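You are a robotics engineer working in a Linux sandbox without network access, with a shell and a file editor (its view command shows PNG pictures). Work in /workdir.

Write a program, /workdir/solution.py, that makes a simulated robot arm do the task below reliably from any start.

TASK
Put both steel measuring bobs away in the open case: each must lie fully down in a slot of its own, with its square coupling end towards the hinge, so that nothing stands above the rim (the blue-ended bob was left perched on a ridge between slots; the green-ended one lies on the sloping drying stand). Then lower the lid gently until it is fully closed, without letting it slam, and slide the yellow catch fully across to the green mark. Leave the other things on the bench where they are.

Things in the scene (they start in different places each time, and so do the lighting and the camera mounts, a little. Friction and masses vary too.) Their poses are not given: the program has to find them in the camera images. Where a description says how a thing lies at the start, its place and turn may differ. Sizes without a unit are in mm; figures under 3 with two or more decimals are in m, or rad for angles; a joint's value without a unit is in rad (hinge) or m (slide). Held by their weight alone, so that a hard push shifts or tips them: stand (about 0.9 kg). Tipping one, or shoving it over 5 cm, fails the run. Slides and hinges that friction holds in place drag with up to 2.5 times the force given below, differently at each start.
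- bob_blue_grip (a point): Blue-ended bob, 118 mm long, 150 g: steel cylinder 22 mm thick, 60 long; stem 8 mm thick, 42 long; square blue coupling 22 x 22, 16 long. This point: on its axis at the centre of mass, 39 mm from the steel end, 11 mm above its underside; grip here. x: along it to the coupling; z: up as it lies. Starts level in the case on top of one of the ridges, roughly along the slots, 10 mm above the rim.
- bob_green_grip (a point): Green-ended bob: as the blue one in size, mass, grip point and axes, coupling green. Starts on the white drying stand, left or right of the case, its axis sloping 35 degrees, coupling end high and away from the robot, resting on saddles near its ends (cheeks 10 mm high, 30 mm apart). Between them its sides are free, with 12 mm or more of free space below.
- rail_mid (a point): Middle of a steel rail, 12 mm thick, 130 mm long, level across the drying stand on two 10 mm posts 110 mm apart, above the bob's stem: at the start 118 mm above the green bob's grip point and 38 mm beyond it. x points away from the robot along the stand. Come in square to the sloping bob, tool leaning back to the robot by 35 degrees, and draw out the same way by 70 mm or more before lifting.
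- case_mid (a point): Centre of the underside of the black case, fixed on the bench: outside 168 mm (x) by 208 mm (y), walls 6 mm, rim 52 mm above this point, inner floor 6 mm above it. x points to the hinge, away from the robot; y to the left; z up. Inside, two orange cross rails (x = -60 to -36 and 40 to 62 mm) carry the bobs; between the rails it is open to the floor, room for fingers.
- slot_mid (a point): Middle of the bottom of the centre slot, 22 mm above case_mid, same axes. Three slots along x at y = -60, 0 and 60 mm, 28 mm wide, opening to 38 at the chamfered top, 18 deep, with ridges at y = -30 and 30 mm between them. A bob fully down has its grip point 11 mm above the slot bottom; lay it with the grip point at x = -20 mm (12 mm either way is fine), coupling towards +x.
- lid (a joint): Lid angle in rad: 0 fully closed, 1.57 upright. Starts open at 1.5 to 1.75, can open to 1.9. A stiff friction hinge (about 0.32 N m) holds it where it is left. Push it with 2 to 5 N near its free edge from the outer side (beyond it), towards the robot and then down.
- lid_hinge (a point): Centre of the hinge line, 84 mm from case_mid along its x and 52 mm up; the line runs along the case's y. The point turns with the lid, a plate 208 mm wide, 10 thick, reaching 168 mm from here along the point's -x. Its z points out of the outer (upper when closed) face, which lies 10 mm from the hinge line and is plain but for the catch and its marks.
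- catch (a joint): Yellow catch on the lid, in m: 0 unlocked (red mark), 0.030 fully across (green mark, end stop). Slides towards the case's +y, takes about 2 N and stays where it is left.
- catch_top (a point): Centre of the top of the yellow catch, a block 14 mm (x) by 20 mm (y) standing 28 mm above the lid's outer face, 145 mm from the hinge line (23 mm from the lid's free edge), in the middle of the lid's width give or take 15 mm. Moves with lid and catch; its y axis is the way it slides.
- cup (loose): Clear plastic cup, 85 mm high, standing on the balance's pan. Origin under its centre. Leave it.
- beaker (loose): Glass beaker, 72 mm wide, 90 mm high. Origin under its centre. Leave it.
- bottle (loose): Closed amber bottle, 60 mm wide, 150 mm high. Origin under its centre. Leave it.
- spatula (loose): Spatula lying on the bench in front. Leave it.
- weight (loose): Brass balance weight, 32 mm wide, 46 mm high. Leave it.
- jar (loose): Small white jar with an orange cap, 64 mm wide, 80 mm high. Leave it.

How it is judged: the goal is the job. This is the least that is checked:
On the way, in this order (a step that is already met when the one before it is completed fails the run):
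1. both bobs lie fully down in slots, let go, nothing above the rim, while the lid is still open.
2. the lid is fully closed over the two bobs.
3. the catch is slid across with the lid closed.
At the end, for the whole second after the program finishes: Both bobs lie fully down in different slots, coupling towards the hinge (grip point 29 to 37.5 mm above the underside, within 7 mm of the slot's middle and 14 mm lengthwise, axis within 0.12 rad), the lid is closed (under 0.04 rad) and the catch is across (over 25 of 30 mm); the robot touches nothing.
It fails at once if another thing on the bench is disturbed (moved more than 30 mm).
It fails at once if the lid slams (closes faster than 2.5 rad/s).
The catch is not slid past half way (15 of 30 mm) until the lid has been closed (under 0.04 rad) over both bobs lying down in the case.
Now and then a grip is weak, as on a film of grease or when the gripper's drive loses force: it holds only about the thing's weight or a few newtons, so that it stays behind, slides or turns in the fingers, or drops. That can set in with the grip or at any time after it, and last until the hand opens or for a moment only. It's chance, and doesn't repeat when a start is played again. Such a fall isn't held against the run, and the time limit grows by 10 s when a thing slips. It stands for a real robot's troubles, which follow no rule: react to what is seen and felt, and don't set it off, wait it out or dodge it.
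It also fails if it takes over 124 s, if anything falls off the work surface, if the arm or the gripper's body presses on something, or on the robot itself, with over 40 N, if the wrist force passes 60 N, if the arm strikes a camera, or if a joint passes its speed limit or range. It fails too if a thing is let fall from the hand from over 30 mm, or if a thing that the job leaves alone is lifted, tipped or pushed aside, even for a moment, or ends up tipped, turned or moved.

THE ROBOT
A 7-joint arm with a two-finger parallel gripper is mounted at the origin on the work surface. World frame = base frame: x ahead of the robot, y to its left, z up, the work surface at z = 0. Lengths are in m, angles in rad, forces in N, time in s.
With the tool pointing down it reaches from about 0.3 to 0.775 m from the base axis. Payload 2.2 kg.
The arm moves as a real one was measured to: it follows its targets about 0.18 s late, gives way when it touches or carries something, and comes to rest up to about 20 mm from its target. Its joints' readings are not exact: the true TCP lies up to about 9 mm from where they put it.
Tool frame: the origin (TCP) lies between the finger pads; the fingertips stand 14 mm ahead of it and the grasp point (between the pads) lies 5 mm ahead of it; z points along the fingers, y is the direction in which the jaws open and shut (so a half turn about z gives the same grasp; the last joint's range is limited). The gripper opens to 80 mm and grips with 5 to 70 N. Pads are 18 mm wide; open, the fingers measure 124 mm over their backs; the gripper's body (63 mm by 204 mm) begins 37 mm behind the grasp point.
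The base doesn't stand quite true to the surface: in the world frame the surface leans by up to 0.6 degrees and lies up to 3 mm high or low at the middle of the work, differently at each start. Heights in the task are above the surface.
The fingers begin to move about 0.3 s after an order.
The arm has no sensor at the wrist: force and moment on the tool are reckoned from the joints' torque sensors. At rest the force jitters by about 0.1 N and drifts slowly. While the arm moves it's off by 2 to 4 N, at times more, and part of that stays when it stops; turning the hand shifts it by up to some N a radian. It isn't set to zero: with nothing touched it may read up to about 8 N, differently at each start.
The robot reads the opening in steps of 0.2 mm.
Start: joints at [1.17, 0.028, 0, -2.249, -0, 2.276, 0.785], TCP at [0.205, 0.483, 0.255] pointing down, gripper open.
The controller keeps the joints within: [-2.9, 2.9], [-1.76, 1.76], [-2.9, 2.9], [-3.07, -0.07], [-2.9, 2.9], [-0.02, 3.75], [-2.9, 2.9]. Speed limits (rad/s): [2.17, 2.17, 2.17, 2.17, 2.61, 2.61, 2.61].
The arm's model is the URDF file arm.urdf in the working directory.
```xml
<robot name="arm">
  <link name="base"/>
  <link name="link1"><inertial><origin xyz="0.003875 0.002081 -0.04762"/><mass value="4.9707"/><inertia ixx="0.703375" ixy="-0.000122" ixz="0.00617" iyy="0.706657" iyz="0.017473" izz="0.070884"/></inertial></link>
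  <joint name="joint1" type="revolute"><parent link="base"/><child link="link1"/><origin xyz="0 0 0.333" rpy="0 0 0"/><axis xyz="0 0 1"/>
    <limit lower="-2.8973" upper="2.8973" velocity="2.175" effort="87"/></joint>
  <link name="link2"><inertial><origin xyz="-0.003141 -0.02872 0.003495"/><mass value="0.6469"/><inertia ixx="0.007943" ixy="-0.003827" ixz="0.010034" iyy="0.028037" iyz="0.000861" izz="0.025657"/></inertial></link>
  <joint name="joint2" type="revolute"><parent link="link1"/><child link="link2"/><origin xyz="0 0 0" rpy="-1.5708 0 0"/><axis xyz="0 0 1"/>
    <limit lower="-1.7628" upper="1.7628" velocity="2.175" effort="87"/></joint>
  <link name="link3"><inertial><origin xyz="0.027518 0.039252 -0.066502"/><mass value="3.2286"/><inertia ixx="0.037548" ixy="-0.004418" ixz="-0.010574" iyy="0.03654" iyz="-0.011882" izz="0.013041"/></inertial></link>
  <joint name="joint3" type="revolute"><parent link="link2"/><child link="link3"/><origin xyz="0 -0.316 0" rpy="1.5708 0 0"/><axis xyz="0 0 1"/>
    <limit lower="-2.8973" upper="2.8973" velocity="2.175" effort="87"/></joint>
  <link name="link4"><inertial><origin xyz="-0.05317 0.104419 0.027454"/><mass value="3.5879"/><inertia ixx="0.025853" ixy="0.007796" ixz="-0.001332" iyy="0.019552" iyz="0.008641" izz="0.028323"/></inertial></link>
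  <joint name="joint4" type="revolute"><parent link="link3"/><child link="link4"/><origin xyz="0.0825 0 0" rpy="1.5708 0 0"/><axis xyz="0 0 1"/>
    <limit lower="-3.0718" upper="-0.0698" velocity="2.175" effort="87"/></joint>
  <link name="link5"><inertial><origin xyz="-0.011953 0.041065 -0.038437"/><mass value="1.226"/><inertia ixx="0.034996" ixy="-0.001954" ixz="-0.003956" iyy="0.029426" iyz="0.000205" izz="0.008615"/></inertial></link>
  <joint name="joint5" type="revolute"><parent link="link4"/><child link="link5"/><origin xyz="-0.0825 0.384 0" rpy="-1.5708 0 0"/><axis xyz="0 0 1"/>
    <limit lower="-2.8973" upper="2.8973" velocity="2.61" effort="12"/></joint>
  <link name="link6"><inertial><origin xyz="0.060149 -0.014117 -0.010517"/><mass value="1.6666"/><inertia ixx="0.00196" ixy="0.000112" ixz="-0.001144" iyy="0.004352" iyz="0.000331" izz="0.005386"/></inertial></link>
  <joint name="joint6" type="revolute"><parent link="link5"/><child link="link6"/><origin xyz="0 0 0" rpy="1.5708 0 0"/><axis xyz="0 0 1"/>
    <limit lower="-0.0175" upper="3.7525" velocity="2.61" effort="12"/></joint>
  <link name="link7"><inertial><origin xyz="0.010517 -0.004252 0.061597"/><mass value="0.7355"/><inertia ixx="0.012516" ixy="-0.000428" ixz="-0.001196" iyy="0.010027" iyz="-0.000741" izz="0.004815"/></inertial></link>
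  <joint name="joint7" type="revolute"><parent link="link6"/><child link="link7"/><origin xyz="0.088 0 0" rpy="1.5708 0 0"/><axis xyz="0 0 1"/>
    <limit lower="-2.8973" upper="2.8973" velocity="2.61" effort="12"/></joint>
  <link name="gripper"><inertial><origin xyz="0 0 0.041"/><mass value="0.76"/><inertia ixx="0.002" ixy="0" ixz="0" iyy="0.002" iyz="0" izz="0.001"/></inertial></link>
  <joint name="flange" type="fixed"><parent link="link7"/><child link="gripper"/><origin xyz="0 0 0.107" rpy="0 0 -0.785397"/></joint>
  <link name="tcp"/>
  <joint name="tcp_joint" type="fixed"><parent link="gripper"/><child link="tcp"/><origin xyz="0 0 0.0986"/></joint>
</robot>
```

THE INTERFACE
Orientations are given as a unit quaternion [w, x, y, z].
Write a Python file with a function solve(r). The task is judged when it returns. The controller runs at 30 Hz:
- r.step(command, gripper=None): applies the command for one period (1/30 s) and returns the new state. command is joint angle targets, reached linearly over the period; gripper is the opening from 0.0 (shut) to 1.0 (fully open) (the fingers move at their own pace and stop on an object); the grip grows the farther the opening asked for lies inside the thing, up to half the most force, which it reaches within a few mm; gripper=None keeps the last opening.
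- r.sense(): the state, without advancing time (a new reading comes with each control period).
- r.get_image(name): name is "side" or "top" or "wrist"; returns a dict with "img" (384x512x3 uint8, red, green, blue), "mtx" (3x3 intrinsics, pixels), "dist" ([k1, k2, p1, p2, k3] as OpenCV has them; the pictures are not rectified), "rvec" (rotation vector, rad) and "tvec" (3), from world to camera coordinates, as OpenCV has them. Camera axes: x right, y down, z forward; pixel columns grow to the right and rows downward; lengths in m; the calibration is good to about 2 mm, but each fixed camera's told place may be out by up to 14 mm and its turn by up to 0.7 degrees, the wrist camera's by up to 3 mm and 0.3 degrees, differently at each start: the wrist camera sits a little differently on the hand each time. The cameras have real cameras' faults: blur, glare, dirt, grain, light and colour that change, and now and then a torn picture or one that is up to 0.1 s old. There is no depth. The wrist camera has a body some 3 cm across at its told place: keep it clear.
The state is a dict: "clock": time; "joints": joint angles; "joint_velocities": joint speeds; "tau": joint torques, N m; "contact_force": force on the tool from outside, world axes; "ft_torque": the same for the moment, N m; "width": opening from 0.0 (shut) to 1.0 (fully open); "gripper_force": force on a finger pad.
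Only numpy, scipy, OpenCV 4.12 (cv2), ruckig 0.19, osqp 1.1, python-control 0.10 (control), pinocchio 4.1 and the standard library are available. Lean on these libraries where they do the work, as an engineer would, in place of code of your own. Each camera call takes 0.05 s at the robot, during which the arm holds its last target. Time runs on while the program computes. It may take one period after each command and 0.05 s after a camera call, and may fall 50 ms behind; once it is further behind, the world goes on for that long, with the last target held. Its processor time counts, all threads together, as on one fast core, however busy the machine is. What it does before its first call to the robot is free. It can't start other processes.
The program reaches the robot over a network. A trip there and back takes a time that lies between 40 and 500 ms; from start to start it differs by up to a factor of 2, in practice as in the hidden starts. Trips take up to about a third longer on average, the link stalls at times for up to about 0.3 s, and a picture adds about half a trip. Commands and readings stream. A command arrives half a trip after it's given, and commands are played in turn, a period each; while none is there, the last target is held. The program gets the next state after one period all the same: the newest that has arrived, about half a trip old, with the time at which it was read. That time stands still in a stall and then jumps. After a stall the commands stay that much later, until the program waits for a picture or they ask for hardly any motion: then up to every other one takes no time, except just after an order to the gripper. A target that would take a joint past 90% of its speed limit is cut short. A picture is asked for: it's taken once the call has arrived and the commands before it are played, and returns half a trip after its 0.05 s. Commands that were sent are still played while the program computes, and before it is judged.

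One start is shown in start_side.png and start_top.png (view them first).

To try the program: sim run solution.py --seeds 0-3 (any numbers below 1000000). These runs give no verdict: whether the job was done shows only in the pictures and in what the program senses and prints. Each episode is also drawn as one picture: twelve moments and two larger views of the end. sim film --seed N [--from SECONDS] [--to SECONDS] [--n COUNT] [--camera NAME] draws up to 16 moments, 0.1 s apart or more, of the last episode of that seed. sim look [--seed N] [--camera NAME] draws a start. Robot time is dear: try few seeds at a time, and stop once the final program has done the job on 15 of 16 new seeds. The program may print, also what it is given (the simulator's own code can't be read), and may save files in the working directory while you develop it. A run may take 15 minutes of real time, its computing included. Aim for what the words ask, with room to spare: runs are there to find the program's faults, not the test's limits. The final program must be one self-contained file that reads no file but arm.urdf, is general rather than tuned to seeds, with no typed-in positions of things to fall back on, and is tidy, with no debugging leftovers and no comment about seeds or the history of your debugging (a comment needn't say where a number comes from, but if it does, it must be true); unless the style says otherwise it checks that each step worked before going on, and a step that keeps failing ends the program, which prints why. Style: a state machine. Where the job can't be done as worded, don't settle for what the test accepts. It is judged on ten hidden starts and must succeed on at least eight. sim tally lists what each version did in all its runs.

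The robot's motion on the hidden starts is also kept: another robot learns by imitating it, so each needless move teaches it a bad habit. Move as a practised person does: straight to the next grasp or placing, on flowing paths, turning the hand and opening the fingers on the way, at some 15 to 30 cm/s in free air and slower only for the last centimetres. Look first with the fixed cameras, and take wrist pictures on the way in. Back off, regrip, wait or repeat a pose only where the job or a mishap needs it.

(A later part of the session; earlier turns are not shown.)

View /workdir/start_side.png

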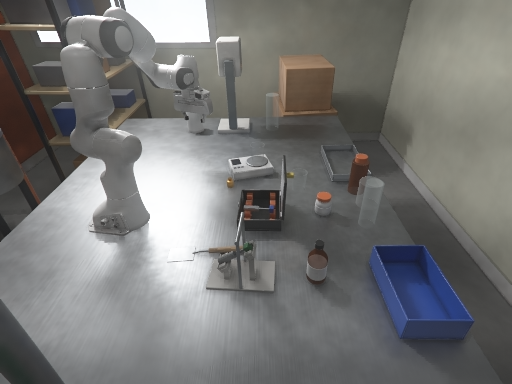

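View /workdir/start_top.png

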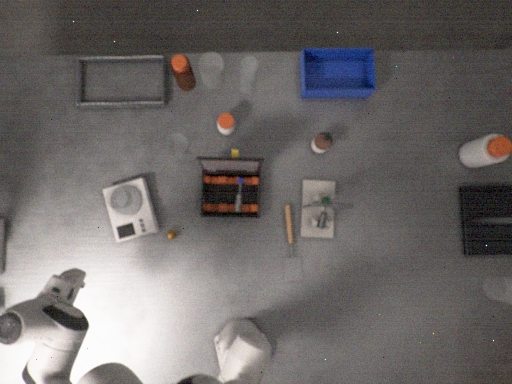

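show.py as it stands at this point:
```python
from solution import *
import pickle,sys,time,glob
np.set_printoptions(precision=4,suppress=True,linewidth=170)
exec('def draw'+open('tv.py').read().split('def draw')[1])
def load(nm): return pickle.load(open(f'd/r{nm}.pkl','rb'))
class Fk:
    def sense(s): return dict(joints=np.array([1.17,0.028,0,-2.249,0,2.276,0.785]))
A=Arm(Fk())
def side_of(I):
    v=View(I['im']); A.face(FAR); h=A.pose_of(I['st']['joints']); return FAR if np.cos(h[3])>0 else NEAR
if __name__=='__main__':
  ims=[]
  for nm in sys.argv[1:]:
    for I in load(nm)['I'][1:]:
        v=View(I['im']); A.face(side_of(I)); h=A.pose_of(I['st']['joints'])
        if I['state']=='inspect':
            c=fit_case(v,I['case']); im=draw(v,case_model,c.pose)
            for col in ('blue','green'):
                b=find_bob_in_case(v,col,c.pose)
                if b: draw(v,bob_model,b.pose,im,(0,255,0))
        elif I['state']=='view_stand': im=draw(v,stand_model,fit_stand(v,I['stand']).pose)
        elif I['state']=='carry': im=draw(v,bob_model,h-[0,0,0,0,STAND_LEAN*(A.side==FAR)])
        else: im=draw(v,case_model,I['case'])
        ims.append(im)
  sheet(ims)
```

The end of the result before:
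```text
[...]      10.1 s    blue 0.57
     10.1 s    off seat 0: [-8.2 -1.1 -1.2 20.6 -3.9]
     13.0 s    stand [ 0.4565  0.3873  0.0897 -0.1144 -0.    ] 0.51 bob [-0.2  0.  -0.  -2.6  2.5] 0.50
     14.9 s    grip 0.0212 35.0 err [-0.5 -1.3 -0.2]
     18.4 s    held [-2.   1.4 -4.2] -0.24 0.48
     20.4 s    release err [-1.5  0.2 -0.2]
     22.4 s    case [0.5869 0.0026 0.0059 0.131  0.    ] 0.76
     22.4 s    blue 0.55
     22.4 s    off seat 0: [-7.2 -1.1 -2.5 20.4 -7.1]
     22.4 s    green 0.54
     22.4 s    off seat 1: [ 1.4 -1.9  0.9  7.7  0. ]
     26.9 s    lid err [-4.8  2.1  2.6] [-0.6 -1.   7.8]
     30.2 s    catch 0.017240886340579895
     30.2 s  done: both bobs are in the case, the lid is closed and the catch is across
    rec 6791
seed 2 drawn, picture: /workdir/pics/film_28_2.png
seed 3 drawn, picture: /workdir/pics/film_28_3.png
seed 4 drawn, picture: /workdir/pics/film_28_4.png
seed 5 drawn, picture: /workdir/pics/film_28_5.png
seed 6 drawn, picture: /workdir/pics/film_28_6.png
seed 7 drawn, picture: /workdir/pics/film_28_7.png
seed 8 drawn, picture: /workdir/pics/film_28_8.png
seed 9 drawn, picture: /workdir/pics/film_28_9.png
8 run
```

```bash
cd /workdir; cat > z.py <<'E'
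from show import *
ims=[]
for nm,k,col in (('24775',2,'blue'),('24775',6,'blue'),('24775',6,'green'),('10435',1,'blue'),('10435',5,'green'),('21651',5,'green'),('44349',1,'blue'),('6791',1,'blue'),('6791',2,'blue'),('25223',2,'blue')):
    I=load(nm)['I'][k]; v=View(I['im']); c=fit_case(v,I['case']); b=find_bob_in_case(v,col,c.pose)
    im=cv2.resize(I['im']['img'][...,::-1],None,fx=3,fy=3,interpolation=cv2.INTER_CUBIC); im=draw(v,bob_model,b.pose,im,(0,255,0),3)
    p=v.project(to_world(b.pose,[.02,0,0]))*3; ims.append(cv2.getRectSubPix(im,(340,760),(float(p[0]),float(p[1]))))
sheet(ims,5)
ims=[]
for nm in ('40540','24775','10435','21651','44349','25223','61868','6791','191'):
    for I in load(nm)['I']:
        if I['state']=='carry':
            v=View(I['im']); A.face(side_of(I)); h=A.pose_of(I['st']['joints']); l=STAND_LEAN*(A.side==FAR)
            im=draw(v,bob_model,h-[0,0,0,0,l],I['im']['img'][...,::-1].copy()); ims.append(draw(v,bob_model,fit_held_bob(v,h,l).pose,im,(0,255,0)))
sheet(ims,3,'pics/b.png')
E
python3 z.py
```

View /workdir/pics/a.png

View /workdir/pics/b.png

```text
Traceback (most recent call last):
  File "/workdir/z.py", line 1, in <module>
    from show import *
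  File "/workdir/show.py", line 8, in <module>
    A=Arm(Fk())
  File "/workdir/solution.py", line 525, in __init__
    self.forces = deque([self.state["contact_force"]], 3)
                         ~~~~~~~~~~^^^^^^^^^^^^^^^^^
KeyError: 'contact_force'
```

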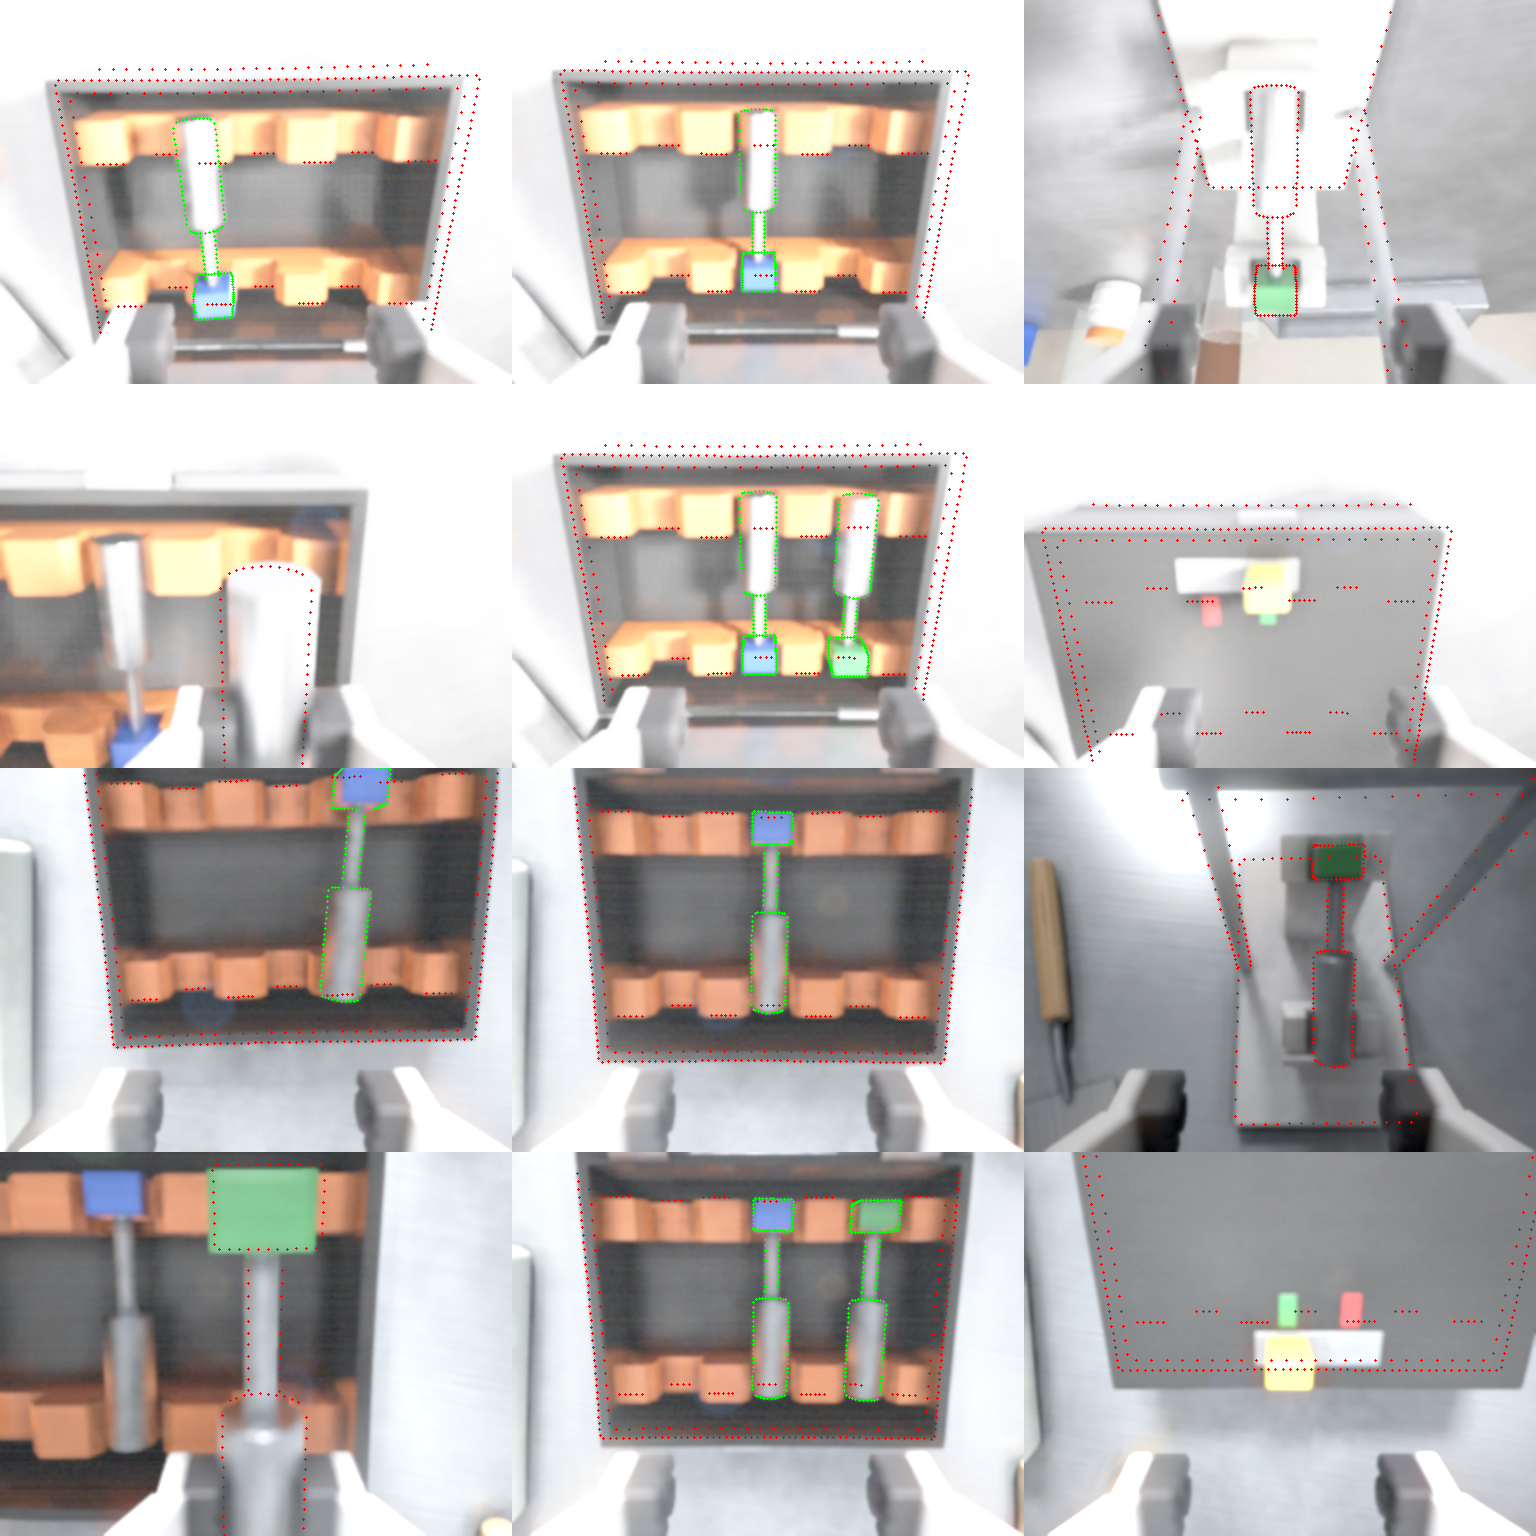

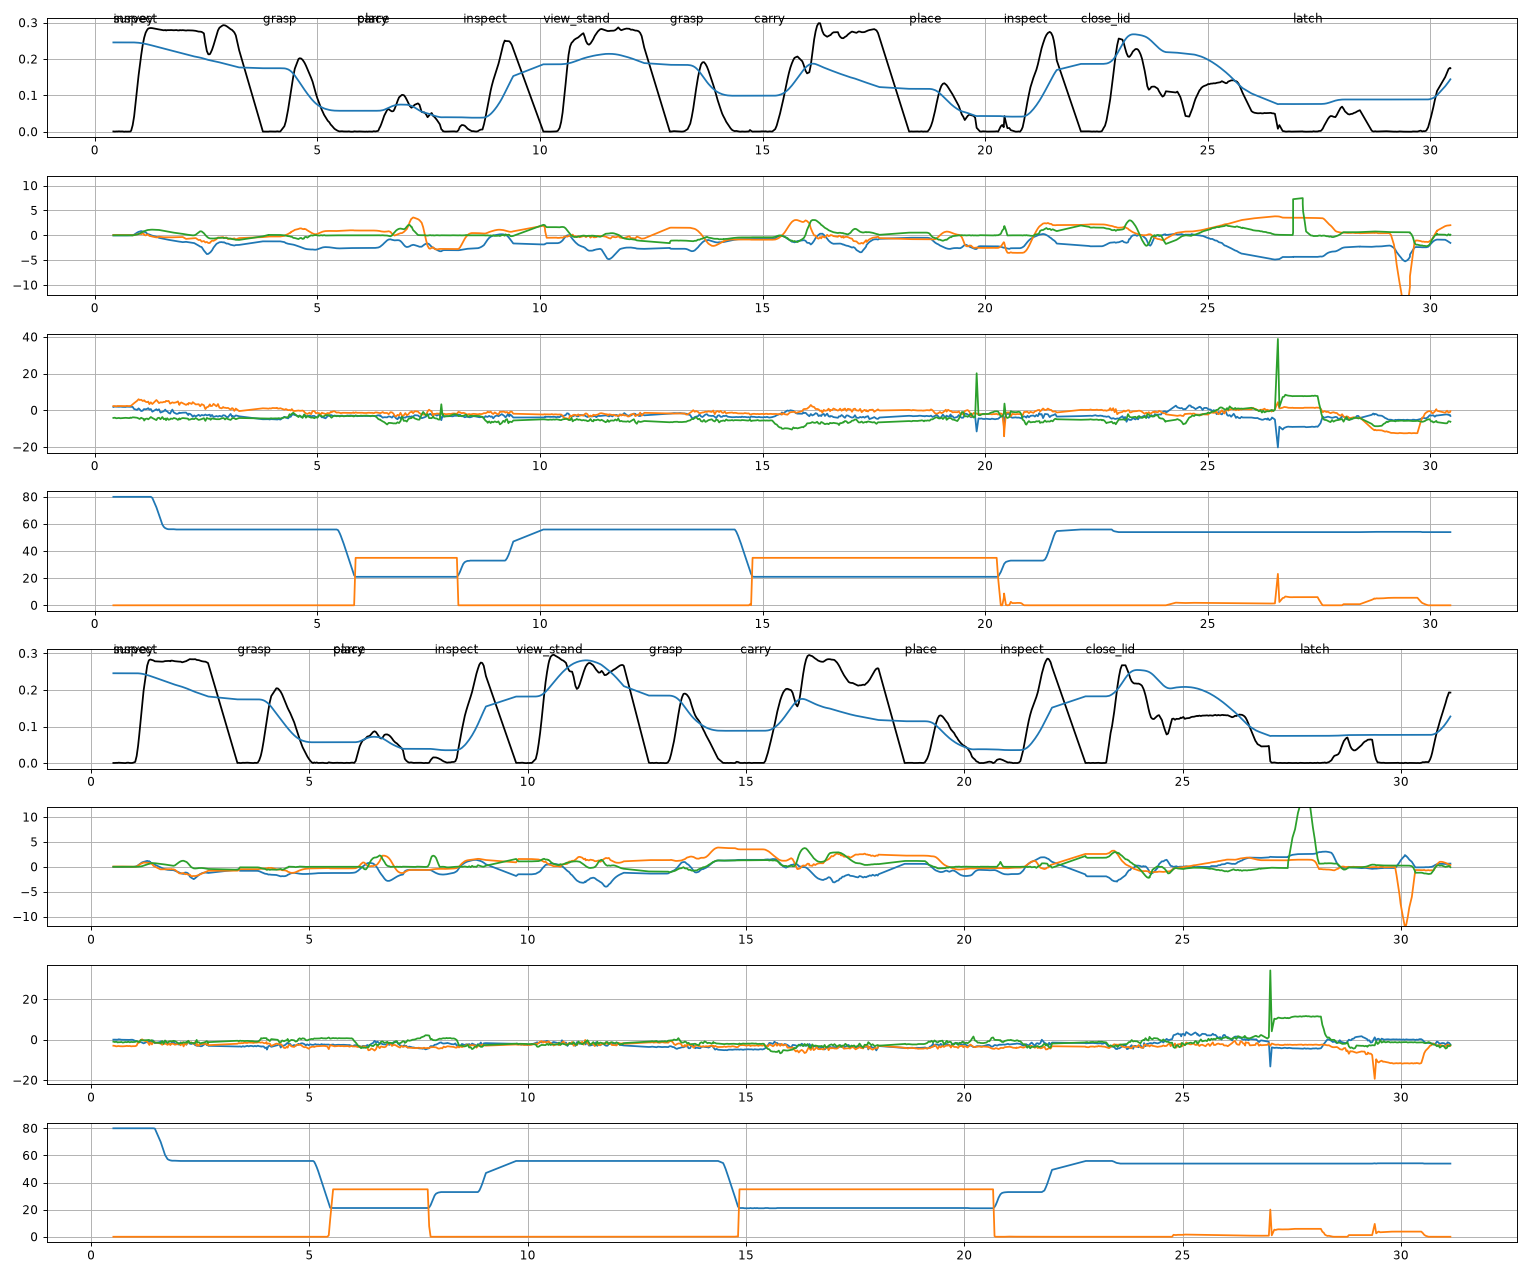

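```bash
cd /workdir; sed -i 's/return dict(joints=/return dict(contact_force=np.zeros(3),joints=/' show.py; python3 z.py
```

View /workdir/pics/a.png

View /workdir/pics/b.png

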